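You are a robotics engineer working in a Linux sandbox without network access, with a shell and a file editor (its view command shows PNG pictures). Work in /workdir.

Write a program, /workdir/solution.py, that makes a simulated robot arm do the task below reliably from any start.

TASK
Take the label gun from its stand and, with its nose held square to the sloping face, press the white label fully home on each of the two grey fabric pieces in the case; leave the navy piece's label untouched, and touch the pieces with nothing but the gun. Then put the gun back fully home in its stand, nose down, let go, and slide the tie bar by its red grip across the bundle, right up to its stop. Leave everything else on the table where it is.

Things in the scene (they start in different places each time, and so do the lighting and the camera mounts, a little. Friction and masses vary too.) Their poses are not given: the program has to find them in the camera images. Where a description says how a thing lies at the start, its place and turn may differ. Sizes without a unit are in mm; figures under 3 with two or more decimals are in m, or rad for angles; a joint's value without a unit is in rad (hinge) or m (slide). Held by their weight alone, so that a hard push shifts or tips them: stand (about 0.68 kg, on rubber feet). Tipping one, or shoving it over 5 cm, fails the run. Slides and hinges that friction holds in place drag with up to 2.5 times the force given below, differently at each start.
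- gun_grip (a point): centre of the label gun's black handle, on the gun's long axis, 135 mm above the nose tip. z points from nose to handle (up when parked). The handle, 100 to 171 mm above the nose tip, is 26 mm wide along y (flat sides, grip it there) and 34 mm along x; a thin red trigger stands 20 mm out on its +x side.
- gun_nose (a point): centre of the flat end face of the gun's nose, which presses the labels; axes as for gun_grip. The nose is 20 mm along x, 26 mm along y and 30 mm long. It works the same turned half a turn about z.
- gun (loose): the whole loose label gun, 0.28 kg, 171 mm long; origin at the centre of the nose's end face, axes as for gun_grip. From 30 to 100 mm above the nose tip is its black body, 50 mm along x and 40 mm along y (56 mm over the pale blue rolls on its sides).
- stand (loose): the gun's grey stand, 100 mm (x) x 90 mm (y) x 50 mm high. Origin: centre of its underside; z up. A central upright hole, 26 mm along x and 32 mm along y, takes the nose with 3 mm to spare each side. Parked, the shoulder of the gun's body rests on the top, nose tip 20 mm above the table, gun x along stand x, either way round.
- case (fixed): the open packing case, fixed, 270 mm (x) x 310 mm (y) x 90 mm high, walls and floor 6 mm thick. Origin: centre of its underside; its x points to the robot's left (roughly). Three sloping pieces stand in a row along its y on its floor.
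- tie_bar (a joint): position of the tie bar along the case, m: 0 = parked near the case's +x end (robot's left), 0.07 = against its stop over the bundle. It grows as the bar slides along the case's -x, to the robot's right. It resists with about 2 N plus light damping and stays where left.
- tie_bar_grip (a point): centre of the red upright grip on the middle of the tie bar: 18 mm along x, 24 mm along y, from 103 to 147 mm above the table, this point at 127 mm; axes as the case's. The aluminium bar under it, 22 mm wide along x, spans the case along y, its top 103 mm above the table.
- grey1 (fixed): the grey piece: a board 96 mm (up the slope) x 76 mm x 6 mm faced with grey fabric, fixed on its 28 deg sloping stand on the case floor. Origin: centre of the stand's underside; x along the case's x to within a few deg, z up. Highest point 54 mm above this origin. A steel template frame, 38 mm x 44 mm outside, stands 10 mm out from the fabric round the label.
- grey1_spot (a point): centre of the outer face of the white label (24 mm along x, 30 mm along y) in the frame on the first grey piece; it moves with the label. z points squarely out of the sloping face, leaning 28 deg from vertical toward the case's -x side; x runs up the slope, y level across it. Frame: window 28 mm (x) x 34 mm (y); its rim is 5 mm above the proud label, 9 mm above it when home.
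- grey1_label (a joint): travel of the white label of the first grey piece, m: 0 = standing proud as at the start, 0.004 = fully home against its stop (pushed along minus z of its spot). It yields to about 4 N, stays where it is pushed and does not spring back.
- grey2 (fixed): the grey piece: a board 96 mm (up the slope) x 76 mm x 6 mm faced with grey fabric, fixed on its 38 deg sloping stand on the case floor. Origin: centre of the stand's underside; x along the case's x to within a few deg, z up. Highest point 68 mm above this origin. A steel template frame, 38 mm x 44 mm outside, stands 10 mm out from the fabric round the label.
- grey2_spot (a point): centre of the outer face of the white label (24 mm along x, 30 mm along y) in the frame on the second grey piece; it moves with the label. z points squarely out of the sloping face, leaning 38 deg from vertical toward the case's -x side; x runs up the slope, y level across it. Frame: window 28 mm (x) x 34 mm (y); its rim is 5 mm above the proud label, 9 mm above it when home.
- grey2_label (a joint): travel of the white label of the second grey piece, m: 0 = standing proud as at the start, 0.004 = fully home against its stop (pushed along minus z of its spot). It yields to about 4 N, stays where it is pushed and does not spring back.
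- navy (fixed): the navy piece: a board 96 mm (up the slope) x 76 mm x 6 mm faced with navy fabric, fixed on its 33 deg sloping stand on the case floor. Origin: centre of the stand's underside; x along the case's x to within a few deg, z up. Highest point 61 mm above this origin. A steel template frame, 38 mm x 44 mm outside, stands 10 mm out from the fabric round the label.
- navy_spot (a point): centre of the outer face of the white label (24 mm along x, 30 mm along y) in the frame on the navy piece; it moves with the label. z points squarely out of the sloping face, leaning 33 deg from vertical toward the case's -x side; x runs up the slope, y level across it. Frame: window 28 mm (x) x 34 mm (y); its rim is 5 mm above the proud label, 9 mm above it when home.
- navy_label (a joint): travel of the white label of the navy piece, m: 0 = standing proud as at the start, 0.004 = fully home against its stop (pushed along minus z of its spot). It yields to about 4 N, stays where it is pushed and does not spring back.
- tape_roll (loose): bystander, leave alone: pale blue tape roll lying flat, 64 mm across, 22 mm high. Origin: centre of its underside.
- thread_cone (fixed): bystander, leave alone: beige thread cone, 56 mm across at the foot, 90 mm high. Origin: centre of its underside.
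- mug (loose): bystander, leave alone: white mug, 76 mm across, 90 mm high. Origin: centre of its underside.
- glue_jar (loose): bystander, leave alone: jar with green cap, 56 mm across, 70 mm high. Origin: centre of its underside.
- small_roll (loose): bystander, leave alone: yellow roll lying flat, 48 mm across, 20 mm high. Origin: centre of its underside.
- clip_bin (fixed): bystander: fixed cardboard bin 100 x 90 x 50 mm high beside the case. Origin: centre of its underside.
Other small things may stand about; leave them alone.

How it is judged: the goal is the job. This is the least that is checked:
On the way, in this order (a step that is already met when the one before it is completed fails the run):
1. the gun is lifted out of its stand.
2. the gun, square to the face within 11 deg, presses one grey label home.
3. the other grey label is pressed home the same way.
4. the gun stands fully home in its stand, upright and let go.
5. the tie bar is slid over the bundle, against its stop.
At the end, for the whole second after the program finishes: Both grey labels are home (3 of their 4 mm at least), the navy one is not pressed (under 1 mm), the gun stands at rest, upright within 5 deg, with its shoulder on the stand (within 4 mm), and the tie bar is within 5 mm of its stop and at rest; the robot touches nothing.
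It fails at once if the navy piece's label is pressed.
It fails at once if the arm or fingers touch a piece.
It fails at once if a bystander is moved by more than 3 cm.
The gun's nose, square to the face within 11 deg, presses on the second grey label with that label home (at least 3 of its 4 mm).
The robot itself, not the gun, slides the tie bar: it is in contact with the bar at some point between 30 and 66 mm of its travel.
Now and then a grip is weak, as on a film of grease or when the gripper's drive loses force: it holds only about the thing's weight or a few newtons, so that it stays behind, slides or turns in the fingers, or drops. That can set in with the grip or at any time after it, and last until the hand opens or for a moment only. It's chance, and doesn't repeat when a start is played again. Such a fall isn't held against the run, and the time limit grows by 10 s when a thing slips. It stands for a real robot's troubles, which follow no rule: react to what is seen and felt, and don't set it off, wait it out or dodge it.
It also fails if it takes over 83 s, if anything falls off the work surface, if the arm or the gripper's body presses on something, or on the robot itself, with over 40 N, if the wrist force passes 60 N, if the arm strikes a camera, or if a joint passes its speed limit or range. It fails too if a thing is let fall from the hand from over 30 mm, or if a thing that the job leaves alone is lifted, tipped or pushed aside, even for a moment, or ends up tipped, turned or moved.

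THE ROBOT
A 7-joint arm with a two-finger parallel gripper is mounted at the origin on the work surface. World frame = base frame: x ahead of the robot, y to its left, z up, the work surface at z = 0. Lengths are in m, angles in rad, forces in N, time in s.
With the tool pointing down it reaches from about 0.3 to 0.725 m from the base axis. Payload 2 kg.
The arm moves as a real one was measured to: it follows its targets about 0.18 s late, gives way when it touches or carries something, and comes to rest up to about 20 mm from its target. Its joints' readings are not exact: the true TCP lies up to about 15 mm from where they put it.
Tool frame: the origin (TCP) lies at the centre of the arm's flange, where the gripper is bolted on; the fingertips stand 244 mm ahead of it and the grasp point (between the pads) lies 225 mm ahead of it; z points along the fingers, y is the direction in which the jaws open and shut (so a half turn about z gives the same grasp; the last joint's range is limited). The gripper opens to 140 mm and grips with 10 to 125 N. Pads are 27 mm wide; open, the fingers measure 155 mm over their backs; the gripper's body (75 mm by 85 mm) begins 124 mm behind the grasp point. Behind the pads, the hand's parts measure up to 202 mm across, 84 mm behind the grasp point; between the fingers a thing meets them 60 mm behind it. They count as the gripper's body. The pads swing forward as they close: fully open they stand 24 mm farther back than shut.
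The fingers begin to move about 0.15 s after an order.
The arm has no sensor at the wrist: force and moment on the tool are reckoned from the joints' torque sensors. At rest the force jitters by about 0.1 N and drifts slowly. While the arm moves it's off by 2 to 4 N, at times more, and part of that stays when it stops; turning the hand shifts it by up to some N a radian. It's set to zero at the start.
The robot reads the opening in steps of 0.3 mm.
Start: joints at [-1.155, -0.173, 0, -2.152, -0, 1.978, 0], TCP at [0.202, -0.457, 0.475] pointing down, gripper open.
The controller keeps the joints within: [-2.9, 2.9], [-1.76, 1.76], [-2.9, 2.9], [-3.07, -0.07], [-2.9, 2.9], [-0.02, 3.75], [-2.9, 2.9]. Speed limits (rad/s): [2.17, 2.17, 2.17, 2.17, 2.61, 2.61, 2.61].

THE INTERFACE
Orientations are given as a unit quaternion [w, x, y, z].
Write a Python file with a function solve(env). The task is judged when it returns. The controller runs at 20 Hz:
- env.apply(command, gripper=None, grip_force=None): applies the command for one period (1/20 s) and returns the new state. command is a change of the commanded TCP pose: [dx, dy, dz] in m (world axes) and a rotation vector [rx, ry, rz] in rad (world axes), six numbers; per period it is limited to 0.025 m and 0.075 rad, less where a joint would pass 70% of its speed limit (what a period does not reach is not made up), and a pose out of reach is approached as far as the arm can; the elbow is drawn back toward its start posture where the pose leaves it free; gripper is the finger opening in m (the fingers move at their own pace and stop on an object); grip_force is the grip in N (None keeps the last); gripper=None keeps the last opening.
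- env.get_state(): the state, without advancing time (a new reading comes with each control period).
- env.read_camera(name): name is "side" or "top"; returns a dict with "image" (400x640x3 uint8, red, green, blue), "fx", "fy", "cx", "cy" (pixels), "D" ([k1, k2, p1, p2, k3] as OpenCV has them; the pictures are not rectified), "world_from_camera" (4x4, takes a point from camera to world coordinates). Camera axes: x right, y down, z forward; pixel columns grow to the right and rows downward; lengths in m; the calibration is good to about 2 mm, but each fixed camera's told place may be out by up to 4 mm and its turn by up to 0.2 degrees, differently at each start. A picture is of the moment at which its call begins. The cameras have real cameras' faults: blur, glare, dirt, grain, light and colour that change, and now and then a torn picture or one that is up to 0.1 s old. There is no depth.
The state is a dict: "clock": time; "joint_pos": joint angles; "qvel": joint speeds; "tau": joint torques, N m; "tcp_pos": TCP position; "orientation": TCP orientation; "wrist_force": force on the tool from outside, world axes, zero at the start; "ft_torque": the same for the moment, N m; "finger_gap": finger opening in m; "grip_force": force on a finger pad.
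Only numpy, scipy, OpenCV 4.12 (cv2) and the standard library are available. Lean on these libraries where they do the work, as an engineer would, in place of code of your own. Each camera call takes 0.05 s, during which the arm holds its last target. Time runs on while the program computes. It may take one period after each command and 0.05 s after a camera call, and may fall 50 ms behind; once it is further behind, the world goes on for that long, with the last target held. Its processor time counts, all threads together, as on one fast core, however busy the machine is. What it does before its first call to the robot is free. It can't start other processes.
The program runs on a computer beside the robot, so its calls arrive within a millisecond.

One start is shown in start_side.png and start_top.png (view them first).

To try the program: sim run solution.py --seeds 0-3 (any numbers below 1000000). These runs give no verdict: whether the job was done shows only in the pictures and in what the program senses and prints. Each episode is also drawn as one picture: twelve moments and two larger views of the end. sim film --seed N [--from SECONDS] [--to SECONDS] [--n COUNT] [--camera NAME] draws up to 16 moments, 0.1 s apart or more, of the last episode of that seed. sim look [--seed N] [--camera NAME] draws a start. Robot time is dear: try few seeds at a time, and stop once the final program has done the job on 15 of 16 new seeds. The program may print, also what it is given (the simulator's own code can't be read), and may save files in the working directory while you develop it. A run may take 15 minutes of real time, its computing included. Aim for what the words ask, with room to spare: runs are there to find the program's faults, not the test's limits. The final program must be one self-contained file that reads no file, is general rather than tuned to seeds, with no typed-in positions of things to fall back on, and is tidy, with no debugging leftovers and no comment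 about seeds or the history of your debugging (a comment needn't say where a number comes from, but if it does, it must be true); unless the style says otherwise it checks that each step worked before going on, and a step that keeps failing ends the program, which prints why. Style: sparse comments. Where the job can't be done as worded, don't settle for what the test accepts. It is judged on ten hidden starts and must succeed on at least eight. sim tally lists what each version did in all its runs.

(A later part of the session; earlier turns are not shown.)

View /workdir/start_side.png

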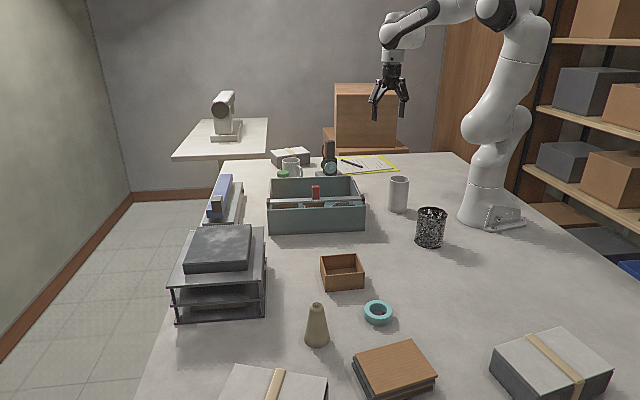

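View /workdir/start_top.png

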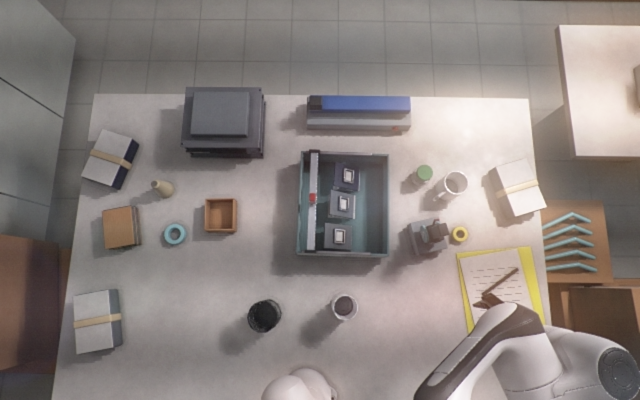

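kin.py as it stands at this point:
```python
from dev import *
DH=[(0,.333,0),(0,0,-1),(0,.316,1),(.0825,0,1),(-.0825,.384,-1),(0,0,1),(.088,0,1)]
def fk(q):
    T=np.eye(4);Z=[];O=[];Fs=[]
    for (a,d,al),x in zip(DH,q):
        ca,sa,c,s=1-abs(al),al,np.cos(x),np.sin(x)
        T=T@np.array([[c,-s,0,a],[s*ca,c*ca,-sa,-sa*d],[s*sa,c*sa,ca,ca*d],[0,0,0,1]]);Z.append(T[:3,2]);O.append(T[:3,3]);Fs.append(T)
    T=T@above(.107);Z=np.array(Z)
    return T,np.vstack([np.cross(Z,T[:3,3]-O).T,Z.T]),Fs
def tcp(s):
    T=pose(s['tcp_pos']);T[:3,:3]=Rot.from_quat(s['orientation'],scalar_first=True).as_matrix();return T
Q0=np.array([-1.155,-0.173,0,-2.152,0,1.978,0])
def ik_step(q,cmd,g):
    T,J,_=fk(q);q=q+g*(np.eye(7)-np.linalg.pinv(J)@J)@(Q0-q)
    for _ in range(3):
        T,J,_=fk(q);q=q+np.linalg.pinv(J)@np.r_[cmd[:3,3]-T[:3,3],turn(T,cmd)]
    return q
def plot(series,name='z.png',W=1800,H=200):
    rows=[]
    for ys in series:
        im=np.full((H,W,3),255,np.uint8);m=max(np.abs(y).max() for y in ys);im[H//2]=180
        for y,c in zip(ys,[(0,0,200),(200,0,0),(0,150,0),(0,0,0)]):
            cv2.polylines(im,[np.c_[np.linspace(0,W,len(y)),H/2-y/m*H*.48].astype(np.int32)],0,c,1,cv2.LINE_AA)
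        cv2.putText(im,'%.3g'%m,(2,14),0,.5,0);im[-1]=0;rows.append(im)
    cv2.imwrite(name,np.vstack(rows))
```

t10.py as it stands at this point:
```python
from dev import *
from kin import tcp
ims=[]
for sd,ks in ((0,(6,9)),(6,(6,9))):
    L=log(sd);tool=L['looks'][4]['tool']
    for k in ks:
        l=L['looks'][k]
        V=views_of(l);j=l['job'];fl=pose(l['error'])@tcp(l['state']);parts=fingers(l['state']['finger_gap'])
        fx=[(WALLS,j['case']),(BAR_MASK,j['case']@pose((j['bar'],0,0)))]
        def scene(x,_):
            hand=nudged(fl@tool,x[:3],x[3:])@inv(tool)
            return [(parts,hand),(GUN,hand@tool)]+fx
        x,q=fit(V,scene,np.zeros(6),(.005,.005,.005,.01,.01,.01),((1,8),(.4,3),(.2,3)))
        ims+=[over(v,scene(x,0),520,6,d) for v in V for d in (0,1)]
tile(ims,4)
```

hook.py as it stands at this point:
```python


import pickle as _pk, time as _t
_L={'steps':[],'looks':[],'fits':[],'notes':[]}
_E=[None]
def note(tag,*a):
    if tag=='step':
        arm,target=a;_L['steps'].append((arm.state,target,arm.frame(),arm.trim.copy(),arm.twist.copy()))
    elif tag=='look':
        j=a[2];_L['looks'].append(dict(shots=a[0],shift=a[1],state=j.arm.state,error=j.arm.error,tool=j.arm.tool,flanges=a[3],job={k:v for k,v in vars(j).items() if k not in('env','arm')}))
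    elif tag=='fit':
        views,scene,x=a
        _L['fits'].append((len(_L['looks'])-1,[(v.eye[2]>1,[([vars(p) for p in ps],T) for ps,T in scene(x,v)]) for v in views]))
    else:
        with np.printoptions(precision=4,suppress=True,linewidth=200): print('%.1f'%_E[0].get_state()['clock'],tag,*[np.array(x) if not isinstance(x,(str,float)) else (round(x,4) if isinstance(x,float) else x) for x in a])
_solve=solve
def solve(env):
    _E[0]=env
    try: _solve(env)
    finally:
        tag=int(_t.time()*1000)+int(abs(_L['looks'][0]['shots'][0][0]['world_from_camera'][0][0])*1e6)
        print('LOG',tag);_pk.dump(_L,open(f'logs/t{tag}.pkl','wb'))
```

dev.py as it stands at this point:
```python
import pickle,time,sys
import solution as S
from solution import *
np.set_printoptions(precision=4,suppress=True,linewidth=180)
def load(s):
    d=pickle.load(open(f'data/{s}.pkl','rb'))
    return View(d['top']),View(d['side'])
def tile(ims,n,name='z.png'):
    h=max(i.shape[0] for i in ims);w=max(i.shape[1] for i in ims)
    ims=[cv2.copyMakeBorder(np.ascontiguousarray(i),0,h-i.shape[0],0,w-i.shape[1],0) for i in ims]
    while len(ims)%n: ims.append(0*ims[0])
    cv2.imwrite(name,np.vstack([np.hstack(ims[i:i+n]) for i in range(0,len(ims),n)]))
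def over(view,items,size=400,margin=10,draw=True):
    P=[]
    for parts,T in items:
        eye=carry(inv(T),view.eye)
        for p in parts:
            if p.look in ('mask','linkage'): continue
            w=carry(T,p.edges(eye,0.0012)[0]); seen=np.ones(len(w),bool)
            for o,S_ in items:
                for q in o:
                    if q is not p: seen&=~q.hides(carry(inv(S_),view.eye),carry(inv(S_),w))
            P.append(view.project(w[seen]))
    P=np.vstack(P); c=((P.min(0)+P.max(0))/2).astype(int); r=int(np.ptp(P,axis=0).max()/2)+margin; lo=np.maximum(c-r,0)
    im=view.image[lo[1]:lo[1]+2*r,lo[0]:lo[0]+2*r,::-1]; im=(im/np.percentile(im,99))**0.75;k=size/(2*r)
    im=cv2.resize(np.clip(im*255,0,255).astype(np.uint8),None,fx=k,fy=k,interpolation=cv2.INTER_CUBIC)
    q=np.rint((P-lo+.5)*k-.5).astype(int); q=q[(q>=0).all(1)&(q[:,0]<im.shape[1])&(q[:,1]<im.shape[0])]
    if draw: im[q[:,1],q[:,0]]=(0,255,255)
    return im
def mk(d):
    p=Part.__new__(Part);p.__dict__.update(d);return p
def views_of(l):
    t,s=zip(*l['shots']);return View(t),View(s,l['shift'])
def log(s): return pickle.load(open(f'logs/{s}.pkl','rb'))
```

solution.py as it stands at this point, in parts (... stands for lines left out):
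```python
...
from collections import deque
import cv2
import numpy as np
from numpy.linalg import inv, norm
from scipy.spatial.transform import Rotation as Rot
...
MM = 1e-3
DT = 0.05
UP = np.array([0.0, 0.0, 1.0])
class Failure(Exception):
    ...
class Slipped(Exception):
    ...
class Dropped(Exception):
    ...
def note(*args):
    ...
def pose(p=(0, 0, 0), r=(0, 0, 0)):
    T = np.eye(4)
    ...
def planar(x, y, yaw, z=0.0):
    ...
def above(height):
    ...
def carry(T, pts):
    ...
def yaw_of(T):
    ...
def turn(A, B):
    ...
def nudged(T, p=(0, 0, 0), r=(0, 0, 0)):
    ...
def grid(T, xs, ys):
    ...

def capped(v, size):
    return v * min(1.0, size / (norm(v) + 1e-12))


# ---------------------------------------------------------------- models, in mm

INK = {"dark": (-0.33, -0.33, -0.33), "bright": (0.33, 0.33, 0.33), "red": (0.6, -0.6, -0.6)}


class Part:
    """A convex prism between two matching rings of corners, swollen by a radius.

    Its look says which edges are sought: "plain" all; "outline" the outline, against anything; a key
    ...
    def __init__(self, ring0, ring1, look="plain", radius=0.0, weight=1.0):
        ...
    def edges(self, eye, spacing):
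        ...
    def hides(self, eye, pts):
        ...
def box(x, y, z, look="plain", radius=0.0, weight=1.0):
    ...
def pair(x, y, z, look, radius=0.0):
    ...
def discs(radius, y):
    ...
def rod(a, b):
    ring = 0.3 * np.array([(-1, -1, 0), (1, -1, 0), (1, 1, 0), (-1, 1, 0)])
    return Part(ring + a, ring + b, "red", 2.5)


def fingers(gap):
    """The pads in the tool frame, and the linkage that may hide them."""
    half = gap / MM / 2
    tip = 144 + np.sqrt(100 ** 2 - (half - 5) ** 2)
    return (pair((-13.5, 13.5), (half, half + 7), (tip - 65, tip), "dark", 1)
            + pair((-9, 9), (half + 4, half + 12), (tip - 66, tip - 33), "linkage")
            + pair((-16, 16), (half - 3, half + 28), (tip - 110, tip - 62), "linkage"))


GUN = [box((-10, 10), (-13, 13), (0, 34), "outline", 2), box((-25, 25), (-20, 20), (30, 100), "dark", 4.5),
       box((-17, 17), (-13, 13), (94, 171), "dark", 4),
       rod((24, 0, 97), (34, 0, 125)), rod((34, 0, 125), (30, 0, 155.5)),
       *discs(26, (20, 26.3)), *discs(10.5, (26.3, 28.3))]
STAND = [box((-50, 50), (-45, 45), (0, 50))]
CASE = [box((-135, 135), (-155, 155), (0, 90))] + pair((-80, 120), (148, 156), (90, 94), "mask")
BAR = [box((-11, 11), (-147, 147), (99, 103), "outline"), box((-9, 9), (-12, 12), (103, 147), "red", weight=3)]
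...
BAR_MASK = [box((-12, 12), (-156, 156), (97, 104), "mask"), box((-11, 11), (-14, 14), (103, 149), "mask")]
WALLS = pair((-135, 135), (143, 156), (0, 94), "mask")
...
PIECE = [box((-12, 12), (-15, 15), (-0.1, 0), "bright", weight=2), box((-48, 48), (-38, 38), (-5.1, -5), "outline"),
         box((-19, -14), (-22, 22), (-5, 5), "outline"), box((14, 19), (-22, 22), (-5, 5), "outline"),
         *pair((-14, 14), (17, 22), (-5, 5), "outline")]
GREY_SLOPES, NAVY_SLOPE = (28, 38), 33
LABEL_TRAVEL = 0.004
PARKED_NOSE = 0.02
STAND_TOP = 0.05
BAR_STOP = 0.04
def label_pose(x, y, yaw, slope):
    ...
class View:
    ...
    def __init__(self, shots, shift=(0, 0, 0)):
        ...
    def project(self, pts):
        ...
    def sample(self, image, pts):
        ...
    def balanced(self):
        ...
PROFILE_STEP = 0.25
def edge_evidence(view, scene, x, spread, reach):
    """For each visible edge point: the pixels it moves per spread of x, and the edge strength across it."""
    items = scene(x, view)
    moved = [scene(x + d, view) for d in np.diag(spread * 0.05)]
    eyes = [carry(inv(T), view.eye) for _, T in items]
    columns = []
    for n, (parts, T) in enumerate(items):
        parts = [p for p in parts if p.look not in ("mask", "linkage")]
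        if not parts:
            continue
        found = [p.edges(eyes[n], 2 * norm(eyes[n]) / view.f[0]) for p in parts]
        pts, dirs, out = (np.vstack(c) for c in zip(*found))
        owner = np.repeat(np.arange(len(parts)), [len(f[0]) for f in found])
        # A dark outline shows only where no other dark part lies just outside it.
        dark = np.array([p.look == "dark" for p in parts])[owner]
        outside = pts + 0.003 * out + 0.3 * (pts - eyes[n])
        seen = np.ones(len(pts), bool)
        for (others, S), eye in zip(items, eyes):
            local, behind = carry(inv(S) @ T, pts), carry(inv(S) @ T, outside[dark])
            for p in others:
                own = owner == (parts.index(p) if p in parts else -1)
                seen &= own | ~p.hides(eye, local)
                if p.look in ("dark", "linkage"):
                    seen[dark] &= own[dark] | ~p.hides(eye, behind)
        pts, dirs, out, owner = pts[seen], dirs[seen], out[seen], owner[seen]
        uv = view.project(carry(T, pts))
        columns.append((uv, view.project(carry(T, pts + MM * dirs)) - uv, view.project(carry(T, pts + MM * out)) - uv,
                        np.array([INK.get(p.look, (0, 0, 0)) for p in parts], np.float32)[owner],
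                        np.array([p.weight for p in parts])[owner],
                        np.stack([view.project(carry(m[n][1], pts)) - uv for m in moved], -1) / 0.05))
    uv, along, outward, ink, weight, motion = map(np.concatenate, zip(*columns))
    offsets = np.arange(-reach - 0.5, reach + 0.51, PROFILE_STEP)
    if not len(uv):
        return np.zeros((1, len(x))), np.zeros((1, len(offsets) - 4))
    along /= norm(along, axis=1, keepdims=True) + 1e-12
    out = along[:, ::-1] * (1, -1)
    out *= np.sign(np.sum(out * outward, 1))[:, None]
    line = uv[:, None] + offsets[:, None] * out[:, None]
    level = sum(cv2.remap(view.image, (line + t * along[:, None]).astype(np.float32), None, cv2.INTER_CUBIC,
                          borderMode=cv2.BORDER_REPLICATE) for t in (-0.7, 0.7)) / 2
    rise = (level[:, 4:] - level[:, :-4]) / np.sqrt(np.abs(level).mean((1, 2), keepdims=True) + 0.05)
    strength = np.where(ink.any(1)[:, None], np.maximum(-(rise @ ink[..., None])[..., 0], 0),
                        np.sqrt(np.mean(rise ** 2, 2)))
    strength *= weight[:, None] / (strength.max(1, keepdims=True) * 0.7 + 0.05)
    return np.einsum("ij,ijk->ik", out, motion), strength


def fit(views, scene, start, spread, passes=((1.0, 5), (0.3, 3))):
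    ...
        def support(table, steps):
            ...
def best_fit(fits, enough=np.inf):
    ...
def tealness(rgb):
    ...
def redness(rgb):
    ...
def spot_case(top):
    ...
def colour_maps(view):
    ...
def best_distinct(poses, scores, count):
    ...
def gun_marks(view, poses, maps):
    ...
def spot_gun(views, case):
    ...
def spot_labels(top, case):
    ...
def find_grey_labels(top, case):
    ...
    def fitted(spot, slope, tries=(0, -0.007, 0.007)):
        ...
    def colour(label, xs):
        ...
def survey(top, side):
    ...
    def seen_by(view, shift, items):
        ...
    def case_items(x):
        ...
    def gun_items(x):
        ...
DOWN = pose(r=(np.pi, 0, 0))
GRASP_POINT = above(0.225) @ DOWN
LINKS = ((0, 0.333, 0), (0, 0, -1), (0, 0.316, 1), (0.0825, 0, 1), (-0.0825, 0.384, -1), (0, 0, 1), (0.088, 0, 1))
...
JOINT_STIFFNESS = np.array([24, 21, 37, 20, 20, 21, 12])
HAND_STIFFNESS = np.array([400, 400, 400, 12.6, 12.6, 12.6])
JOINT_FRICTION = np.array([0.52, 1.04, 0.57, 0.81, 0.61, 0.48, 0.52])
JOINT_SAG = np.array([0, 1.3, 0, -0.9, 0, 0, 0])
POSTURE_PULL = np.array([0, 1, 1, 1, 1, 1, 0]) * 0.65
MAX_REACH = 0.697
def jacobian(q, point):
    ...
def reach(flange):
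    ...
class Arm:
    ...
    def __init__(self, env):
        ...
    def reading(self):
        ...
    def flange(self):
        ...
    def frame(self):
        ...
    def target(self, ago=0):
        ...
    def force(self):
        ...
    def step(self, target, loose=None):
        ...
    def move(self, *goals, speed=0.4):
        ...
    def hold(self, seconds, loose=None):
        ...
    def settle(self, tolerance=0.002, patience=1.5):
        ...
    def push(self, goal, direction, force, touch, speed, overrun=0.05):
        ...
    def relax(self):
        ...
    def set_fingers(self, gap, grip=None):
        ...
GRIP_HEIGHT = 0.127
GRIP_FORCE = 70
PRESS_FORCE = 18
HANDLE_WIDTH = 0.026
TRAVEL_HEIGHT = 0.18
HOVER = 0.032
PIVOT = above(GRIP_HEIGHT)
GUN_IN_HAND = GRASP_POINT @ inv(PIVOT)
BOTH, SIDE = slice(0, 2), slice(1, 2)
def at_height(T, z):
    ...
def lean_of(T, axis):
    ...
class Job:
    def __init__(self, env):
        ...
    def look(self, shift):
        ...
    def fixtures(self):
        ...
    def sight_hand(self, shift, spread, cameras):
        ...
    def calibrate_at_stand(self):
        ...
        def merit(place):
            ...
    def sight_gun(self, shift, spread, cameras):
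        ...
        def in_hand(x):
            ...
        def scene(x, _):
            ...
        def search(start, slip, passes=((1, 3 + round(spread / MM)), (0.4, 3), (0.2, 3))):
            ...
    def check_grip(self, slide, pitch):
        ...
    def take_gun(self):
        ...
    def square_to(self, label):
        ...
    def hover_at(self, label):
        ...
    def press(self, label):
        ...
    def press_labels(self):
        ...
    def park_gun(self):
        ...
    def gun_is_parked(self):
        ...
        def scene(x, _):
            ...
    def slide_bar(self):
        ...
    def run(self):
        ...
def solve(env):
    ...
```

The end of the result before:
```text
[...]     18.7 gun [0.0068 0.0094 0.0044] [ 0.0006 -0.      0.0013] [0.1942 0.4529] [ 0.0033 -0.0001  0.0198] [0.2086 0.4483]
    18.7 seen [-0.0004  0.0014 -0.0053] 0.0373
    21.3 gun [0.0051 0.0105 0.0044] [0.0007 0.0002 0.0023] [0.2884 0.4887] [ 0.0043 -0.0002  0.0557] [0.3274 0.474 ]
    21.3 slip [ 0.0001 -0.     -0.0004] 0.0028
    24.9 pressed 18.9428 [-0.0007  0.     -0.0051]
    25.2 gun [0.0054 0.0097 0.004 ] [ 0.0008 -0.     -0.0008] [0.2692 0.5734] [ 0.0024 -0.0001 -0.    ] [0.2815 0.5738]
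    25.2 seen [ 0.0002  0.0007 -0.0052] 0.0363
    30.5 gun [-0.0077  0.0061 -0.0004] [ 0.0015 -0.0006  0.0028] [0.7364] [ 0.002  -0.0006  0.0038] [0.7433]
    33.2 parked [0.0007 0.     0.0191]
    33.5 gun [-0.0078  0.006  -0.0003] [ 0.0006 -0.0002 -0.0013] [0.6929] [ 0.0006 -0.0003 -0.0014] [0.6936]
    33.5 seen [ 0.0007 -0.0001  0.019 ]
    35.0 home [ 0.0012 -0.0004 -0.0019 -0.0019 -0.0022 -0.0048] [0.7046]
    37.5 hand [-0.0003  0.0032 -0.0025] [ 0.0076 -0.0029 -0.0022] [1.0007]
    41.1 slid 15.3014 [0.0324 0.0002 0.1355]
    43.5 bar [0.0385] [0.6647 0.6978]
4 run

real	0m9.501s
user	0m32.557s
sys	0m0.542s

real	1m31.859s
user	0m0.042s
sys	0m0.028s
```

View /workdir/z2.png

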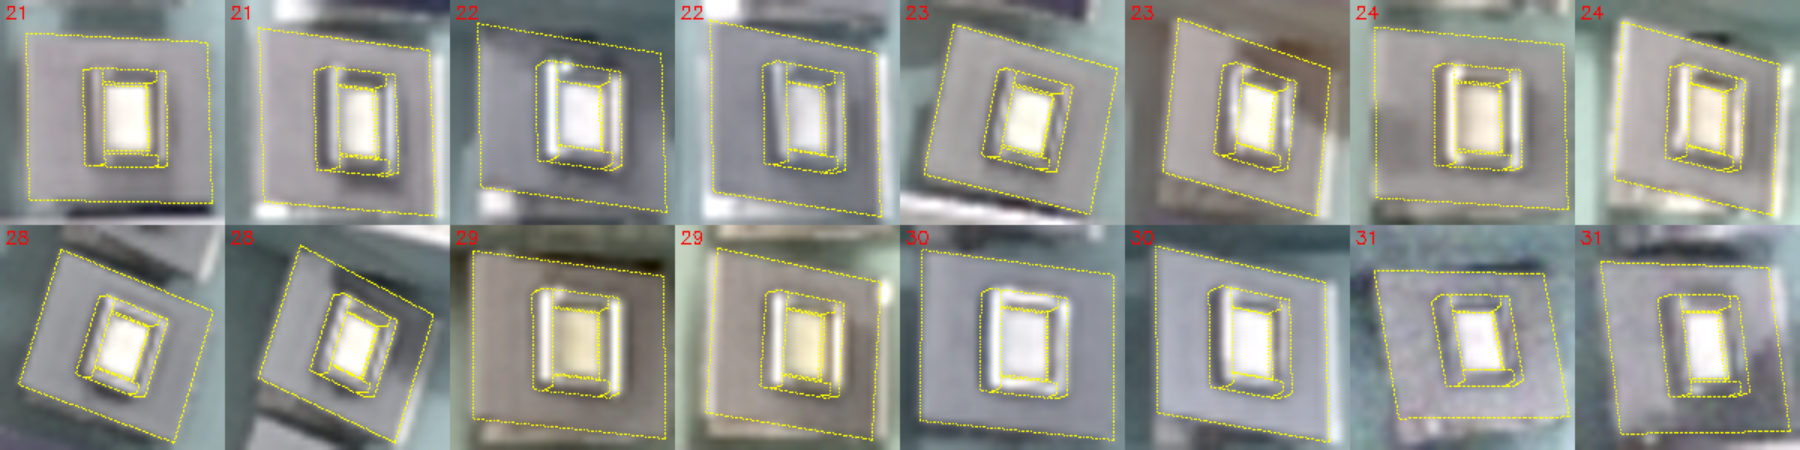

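```bash
cd /workdir; rm -f logs/17.pkl.bad; ls -la logs | head -30; python3 - <<'E'
h=open('hook.py').read()
h=h.replace("dict(shots=a[0],","dict(shots=[_pack(c) for c in zip(*a[0])],")
h=h.replace("_E=[None]\n","""_E=[None]
def _pack(c):
    a,b,d=(s['image'] for s in c);m=cv2.max(cv2.min(a,b),cv2.min(cv2.max(a,b),d));return {**c[0],'image':m}
""")
h=h.replace("_L['looks'][0]['shots'][0][0]","_L['looks'][0]['shots'][0]")
h=h.replace("""        _L['fits'].append((len(_L['looks'])-1,[(v.eye[2]>1,[([vars(p) for p in ps],T) for ps,T in scene(x,v)]) for v in views]))""","""        _L['fits'].append((len(_L['looks'])-1,[(1,[([vars(p) for p in ps],T) for ps,T in scene(x,views[0])])]))""")
h=h.replace("    else:\n        with","    elif tag not in('pieces',):\n        with")
h=h.replace("job={k:v for k,v in vars(j).items() if k not in('env','arm')}","job={k:(list(v) if k=='labels' else v) for k,v in vars(j).items() if k not in('env','arm','first_top')}")
open('hook.py','w').write(h)
d=open('dev.py').read()
d=d.replace("    t,s=zip(*l['shots']);","    t,s=zip(*l['shots']) if len(l['shots'])==3 else ([x]*3 for x in l['shots']);")
open('dev.py','w').write(d)
E
cat > t10.py <<'E'
from dev import *
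from kin import tcp
def presslooks(sd):
    L=log(sd);tool=None
    for l in L['looks']:
        fl=l['flanges'][1]
        if .02<l['state']['finger_gap']<.03 and abs(fl[2,2])<.95:
            if tool is None: tool,e0=l['tool'],l['error']
            yield l,fl,tool
def setup(l,fl,tool,gun=None):
    j=l['job'];parts=fingers(l['state']['finger_gap']);fx=[(WALLS,j['case']),(BAR_MASK,j['case']@pose((j['bar'],0,0)))];grip=tool@PIVOT
    def scene(x,_):
        hand=nudged(fl@grip,x[:3],x[6:])@inv(grip)
        return [(parts,hand),(gun or S.GUN,hand@grip@pose((x[3],0,x[4]),(0,x[5],0))@inv(PIVOT))]+fx
    return views_of(l),scene
if __name__=='__main__':
  ims=[]
  for l,fl,tool in list(presslooks(37))[::2]:
    V,scene=setup(l,fl,tool)
    x,q=fit(V,scene,np.zeros(9),(.005,.005,.005,.001,.001,.005,.007,.007,.007),((1,8),(.4,3),(.2,3)))
    y,r=fit(V,scene,x,(.005,.005,.005,.004,.008,.1,.007,.007,.007),((1,6),(.3,3)));print(x,q,y,r)
    ims+=[over(V[0],scene(x,0),640,6,0),over(V[0],scene(x,0),640,6),over(V[0],scene(y,0),640,6)]
  tile(ims,3)
E
python3 t10.py
```

View /workdir/z.png

```text
total 425708
drwxr-xr-x 2 agent agent     4096 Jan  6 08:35 .
drwxr-xr-x 5 agent agent     4096 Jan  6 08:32 ..
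-rw-r--r-- 1 agent agent 51550001 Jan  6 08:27 0.pkl
-rw-r--r-- 1 agent agent     1903 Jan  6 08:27 0.txt
-rw-r--r-- 1 agent agent 67108864 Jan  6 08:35 17.pkl
-rw-r--r-- 1 agent agent     4133 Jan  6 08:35 17.txt
-rw-r--r-- 1 agent agent 67108864 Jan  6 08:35 24.pkl
-rw-r--r-- 1 agent agent     3769 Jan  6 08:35 24.txt
-rw-r--r-- 1 agent agent 26446758 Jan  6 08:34 29.pkl
-rw-r--r-- 1 agent agent     1254 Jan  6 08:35 29.txt
-rw-r--r-- 1 agent agent 63897225 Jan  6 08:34 37.pkl
-rw-r--r-- 1 agent agent     2510 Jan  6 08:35 37.txt
-rw-r--r-- 1 agent agent 51546281 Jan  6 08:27 6.pkl
-rw-r--r-- 1 agent agent     1896 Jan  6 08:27 6.txt
-rw-r--r-- 1 agent agent 51518068 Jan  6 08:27 9.pkl
-rw-r--r-- 1 agent agent     2106 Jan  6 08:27 9.txt
-rw-r--r-- 1 agent agent 27988433 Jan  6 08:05 e1_0.pkl
-rw-r--r-- 1 agent agent 27988433 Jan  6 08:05 e1_1.pkl
-rw-r--r-- 1 agent agent   354706 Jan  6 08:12 e2_1025.pkl
-rw-r--r-- 1 agent agent   354706 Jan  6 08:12 e2_398.pkl
Traceback (most recent call last):
  File "/workdir/t10.py", line 18, in <module>
    for l,fl,tool in list(presslooks(37))[::2]:
                     ~~~~^^^^^^^^^^^^^^^^
  File "/workdir/t10.py", line 4, in presslooks
    L=log(sd);tool=None
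  File "/workdir/dev.py", line 34, in log
    def log(s): return pickle.load(open(f'logs/{s}.pkl','rb'))
                       ~~~~~~~~~~~^^^^^^^^^^^^^^^^^^^^^^^^^^^^
ModuleNotFoundError: No module named 'program'
```

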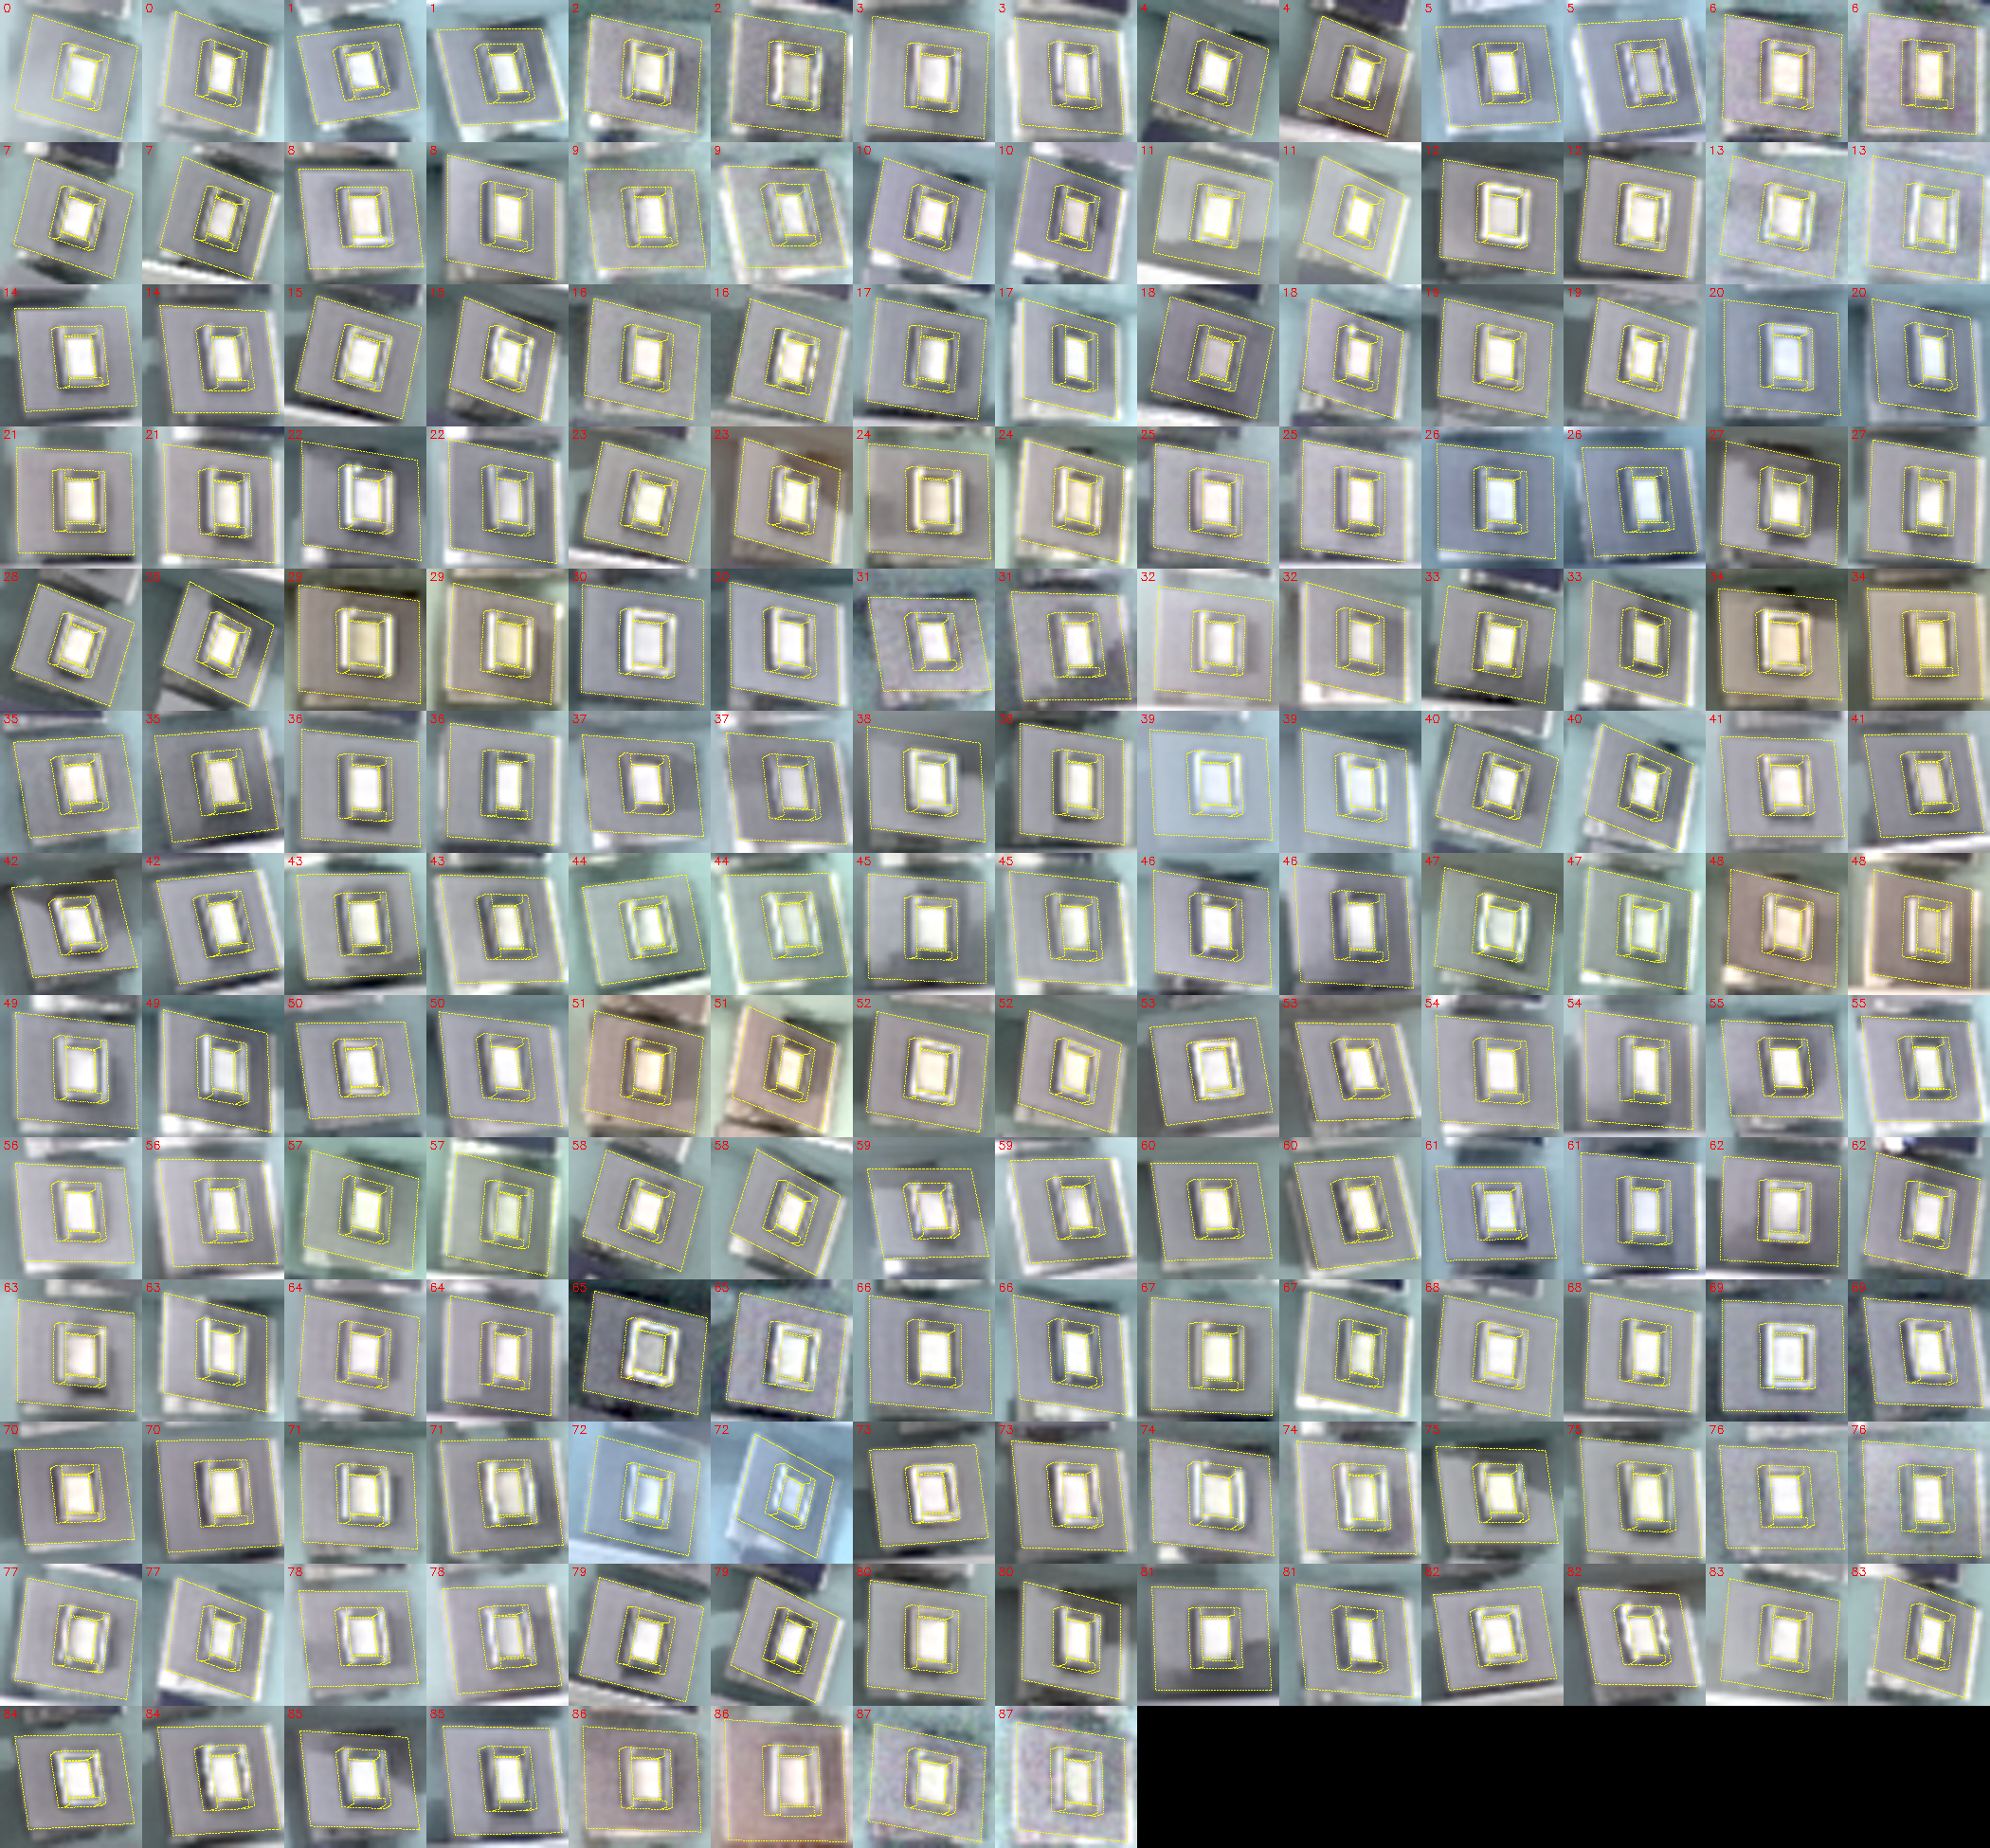

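```bash
cd /workdir; rm logs/17.pkl logs/24.pkl; sed -i "s/^import solution as S/import solution as S\nsys.modules['program']=S/" dev.py; python3 t10.py
```

View /workdir/z.png

```text
[ 0.0095  0.0043  0.0048  0.0014  0.0002 -0.0019  0.0025 -0.006  -0.0111] [0.2259 0.5578] [ 0.0088  0.0025  0.0046 -0.0026  0.0012 -0.0927  0.0027 -0.0125 -0.016 ] [0.2856 0.5434]
[-0.0022  0.0021  0.0009  0.0015  0.0002  0.0016 -0.0024 -0.0072 -0.0073] [0.2744 0.4805] [-0.0022  0.0012  0.0001  0.0058 -0.0001  0.0536 -0.0013 -0.0078 -0.0094] [0.3313 0.4776]
```

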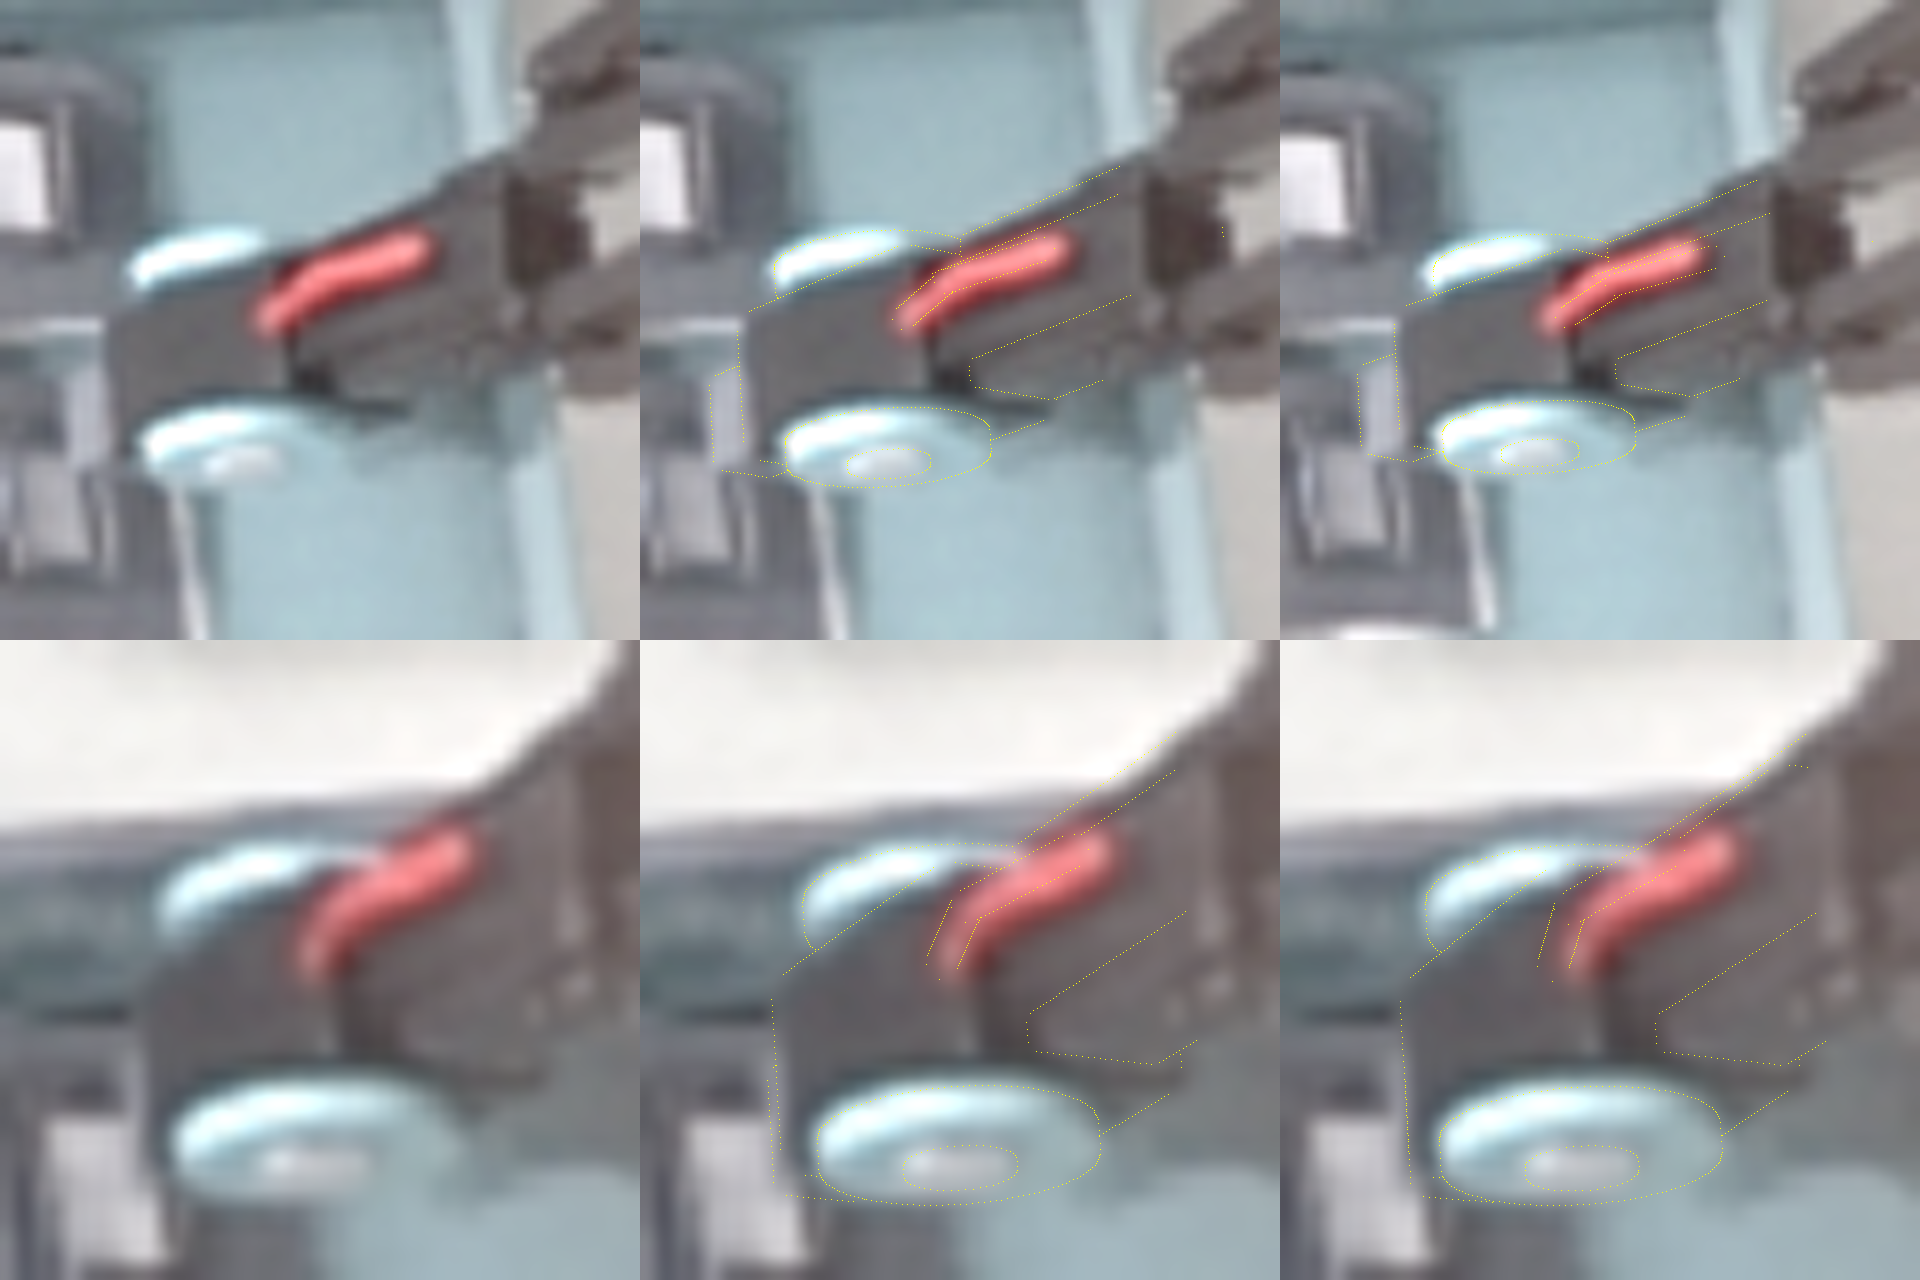

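```bash
cd /workdir; python3 - <<'E'
s=open('solution.py').read()
s=s.replace('''    return Part(ring + a, ring + b, "red", 2.5)
''','''    return Part(ring + a, ring + b, "thin red")


def bead(centre):
    return box(*np.add.outer(centre, (-2.8, 2.8)), "red", 2.5, 2)
''')
s=s.replace('''rod((34, 0, 125), (30, 0, 155.5)),''','''rod((34, 0, 125), (30, 0, 155.5)), bead((24, 0, 97)), bead((30, 0, 155.5)),''')
s=s.replace('''"red": (0.6, -0.6, -0.6)}''','''"red": (0.6, -0.6, -0.6),
       "thin red": (1.0, -0.5, -0.5)}''')
s=s.replace('''                        np.array([p.weight for p in parts])[owner],
''','''                        np.array([p.look == "thin red" for p in parts])[owner], np.array([p.weight for p in parts])[owner],
''').replace("ink, weight, motion = map","ink, thin, weight, motion = map")
s=s.replace('''    rise = (level[:, 4:] - level[:, :-4]) / np.sqrt(np.abs(level).mean((1, 2), keepdims=True) + 0.05)
''','''    rise = np.where(thin[:, None, None], level.mean(1, keepdims=True) - level[:, 2:-2], level[:, 4:] - level[:, :-4])
    rise /= np.sqrt(np.abs(level).mean((1, 2), keepdims=True) + 0.05)
''')
open('solution.py','w').write(s)
E
cat > t17.py <<'E'
from t10 import *
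from multiprocessing import Pool
seeds=list(map(int,sys.argv[1].split(',')))
def one(sd):
    out=[]
    for l,fl,tool in presslooks(sd):
        line='%d %.1f'%(sd,l['state']['clock']);lab=min(l['job']['labels'],key=lambda T:norm((T-fl@tool)[:3,3]))
        for true in (0,.15,.3):
            V,scene=setup(l,fl,tool@PIVOT@pose(r=(0,-true,0))@inv(PIVOT))
            x,q=fit(V,scene,np.zeros(9),(.005,.005,.005,.001,.001,.005,.007,.007,.007),((1,8),(.4,3),(.2,3)))
            y,r=best_fit(fit(V,scene,np.r_[0,0,0,0,0,p,0,0,0],(.005,.005,.005,.002,.008,.08,.007,.007,.007),((1,6),(.3,3))) for p in (0,.2,.4))
            line+=' | %.2f %.2f -> %.2f %.2f pitch %5.2f'%(*q,*r,y[5])
            if not true: line+=str((inv(lab)@scene(x,0)[1][1])[:3,3].round(4)*1000)
        out.append(line)
    return '\n'.join(out)
with Pool(4) as p: print('\n'.join(p.map(one,seeds)))
E
cat > t18.py <<'E'
from t10 import *
for sd in map(int,sys.argv[1].split(',')):
    L=log(sd);looks=L['looks'];A=[];b=[];tags=[];tool=None
    for l in looks[1:-1]:
        fl=l['flanges'][1];g=l['state']['finger_gap'];V=views_of(l);both=abs(fl[2,2])<.97
        if g<.03:
            if tool is None and not both: tool=looks[[id(k) for k in looks].index(id(l))+1]['tool']
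            V,scene=setup(l,fl,tool);x,q=fit(V[0 if both else 1:],scene,np.zeros(9),(.005,.005 if both else .001,.005,1e-5,1e-5,1e-5,.007,.007,.007),((1,8),(.4,3),(.2,3)));pt=carry(fl,(0,0,.27))
            e=carry(scene(x,0)[0][1],(0,0,.27))-pt+l['error']
        else:
            if fl[2,3]>.45 and not both and l['state']['clock']>20 and abs(fl[1,3])>.22: continue
            P=fingers(g);x,q=fit(V[0 if both else 1:],lambda x,_:[(P,pose(x)@fl)],np.zeros(3),[.006,.006 if both else .001,.006],((1,9),(.3,3)));pt=carry(fl,(0,0,.225));e=x+l['error']
        J=np.c_[jacobian(l['state']['joint_pos'],pt-l['error'])[:3]*.007,np.eye(3)*.003]
        ray=pt-V[1].eye;B=np.eye(3) if both else np.linalg.svd(ray[None])[2][1:]
        A.append(B@J);b.append(B@e);tags.append((l['state']['clock'],both,e,J,B,l['state']['joint_pos'][2]))
    AA=np.vstack(A)/.0008;z=np.linalg.solve(AA.T@AA+np.eye(10),AA.T@np.concatenate(b)/.0008);print(sd,'dq deg',np.degrees(z[:7]*.007),z[7:]*3)
    for t,both,e,J,B,q3 in tags: print('  %.1f %d q3 %5.2f'%(t,both,q3),(e*1000).round(1),(J@z*1000).round(1),(B.T@B@(e-J@z)*1000).round(1))
E
export OMP_NUM_THREADS=1 OPENBLAS_NUM_THREADS=1; python3 t17.py 0,6,9,37; python3 t18.py 0,6,9,37
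```

```text
0 dq deg [ 0.0784  0.0375  0.2761  0.1076  0.8917  0.0068 -0.0006] [4.096  3.0622 0.7695]
  4.6 1 q3  0.52 [-1.2  9.5 -0.7] [-1.5  9.5  0.3] [ 0.3  0.1 -1. ]
  6.4 0 q3  0.29 [-0.1  9.3  0.7] [ 0.1 10.   1.4] [-0.1  0.1 -0.2]
  9.4 0 q3  0.11 [-0.4  8.2  0. ] [ 0.  10.4  1.3] [ 0.2 -0.  -0. ]
  13.8 1 q3 -0.35 [9.1 8.6 2.8] [8.9 9.2 3.2] [ 0.2 -0.6 -0.4]
  17.4 1 q3 -0.06 [8.6 8.8 3.5] [8.6 8.9 3.1] [-0.1 -0.1  0.4]
  20.1 1 q3  0.07 [ 9.5 10.   5. ] [9.3 9.6 4.5] [0.2 0.5 0.5]
  23.7 1 q3  0.18 [9.1 9.7 4.9] [9.1 9.4 4.5] [-0.   0.3  0.3]
  28.3 0 q3  0.51 [-0.6  7.8 -0.1] [-0.1 10.3  1.5] [ 0.3 -0.  -0.1]
  34.7 0 q3 -0.12 [3.2 8.4 1.1] [ 4.3 10.4  1.3] [-0.8 -0.1  0.6]
6 dq deg [ 0.2631 -0.1843  0.0124 -0.3158  1.0715  0.1127  0.0013] [ 0.359  -2.2921  1.5813]
  3.1 1 q3  0.20 [6.3 7.4 3.4] [5.  5.6 3. ] [1.3 1.7 0.4]
  4.9 0 q3  0.11 [4.5 7.3 1.3] [3.6 5.5 1.2] [ 0.7  0.  -0.3]
  7.8 0 q3  0.05 [2.6 7.7 1.2] [3.7 5.9 1.2] [-1.3  0.3 -0.5]
  12.0 1 q3  0.02 [4.8 3.4 3.1] [4.7 4.1 3.8] [ 0.1 -0.7 -0.7]
  15.7 1 q3  0.06 [4.2 2.4 3.9] [4.2 3.7 3.6] [ 0.  -1.3  0.3]
  18.6 1 q3  0.13 [3.2 5.9 4.3] [3.1 6.2 4.1] [ 0.1 -0.3  0.3]
  22.2 1 q3  0.16 [3.1 6.1 4.1] [2.8 5.9 3.9] [0.2 0.2 0.2]
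  27.2 0 q3  0.06 [3.  7.8 1.6] [3.8 5.9 1.2] [-1.   0.1 -0.1]
  34.4 0 q3  0.18 [-1.5  7.9  3. ] [-1.8  4.6  1. ] [-0.2 -0.2  0.6]
9 dq deg [ 0.1539 -0.126   0.2291  0.108   1.1043  0.1585 -0.0009] [ 4.2447  1.8354 -0.836 ]
  3.0 1 q3  0.17 [12.3  8.2  3.5] [12.1  8.1  3. ] [0.3 0.1 0.4]
  4.7 0 q3  0.12 [11.3  8.2  1.3] [11.1  8.2  1.6] [ 0.2  0.  -0.3]
  7.7 0 q3  0.05 [11.4  8.7  1.7] [11.7  8.3  1.6] [-0.4  0.1  0. ]
  11.2 1 q3  0.11 [11.2  9.4  3.8] [11.1  9.   3.5] [0.1 0.3 0.3]
  14.9 1 q3  0.12 [11.5  8.3  3.8] [11.   8.7  3.3] [ 0.5 -0.4  0.6]
  17.8 1 q3  0.16 [11.  10.1  5.2] [10.9  9.9  5.2] [ 0.1  0.2 -0. ]
  21.4 1 q3  0.21 [11.4  9.1  4.6] [11.   9.7  5.1] [ 0.4 -0.6 -0.5]
  26.1 0 q3  0.04 [11.4  8.7  1.7] [11.8  8.4  1.6] [-0.4  0.1  0. ]
  33.1 0 q3  0.21 [5.4 8.9 0.3] [6.  9.8 1.4] [-0.5  0.3 -0.6]
37 dq deg [ 0.1716 -0.3471  0.3735 -0.0165  0.9112 -0.1267  0.0033] [ 2.4584  0.3545 -1.6583]
  4.7 1 q3  0.82 [-5.5  6.2 -1. ] [-4.2  6.1 -0.7] [-1.2  0.2 -0.4]
  6.8 0 q3  0.34 [-3.9  6.2  0.3] [-2.7  8.3  1.3] [-0.6  0.1  0.1]
  10.0 0 q3  0.13 [-2.4  5.1 -0.2] [-2.5  8.9  1.4] [ 1.  -0.5  0.3]
  14.7 1 q3 -0.15 [7.4 9.9 5.2] [ 7.1 10.1  5.1] [ 0.3 -0.2  0.1]
  18.7 1 q3  0.10 [ 6.8 10.   5. ] [6.9 9.5 4.8] [-0.1  0.5  0.2]
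  21.3 1 q3  0.16 [ 5.5 11.3  5.1] [ 5.4 11.3  5.3] [ 0.   0.  -0.2]
  25.1 1 q3  0.18 [ 5.4 11.1  5.3] [ 5.4 11.1  5.1] [0.  0.1 0.2]
  30.4 0 q3  0.46 [-2.9  5.3 -0.3] [-2.6  8.6  1.2] [ 0.6 -0.3  0.2]
  33.5 0 q3  0.17 [-2.2  5.6 -0.1] [-2.1  8.6  1.5] [ 0.6 -0.3  0.2]
  37.4 0 q3 -0.06 [-0.   6.1 -1.2] [ 0.9 10.   1.6] [-0.5  0.4 -1. ]
multiprocessing.pool.RemoteTraceback: 
"""
Traceback (most recent call last):
  File "/workdir/t17.py", line 7, in one
    line='%d %.1f'%(sd,l['state']['clock']);lab=min(l['job']['labels'],key=lambda T:norm((T-fl@tool)[:3,3]))
                                                ~~~^^^^^^^^^^^^^^^^^^^^^^^^^^^^^^^^^^^^^^^^^^^^^^^^^^^^^^^^^
ValueError: min() iterable argument is empty
"""

The above exception was the direct cause of the following exception:

Traceback (most recent call last):
  File "/workdir/t17.py", line 16, in <module>
    with Pool(4) as p: print('\n'.join(p.map(one,seeds)))
                                       ~~~~~^^^^^^^^^^^
ValueError: min() iterable argument is empty
```

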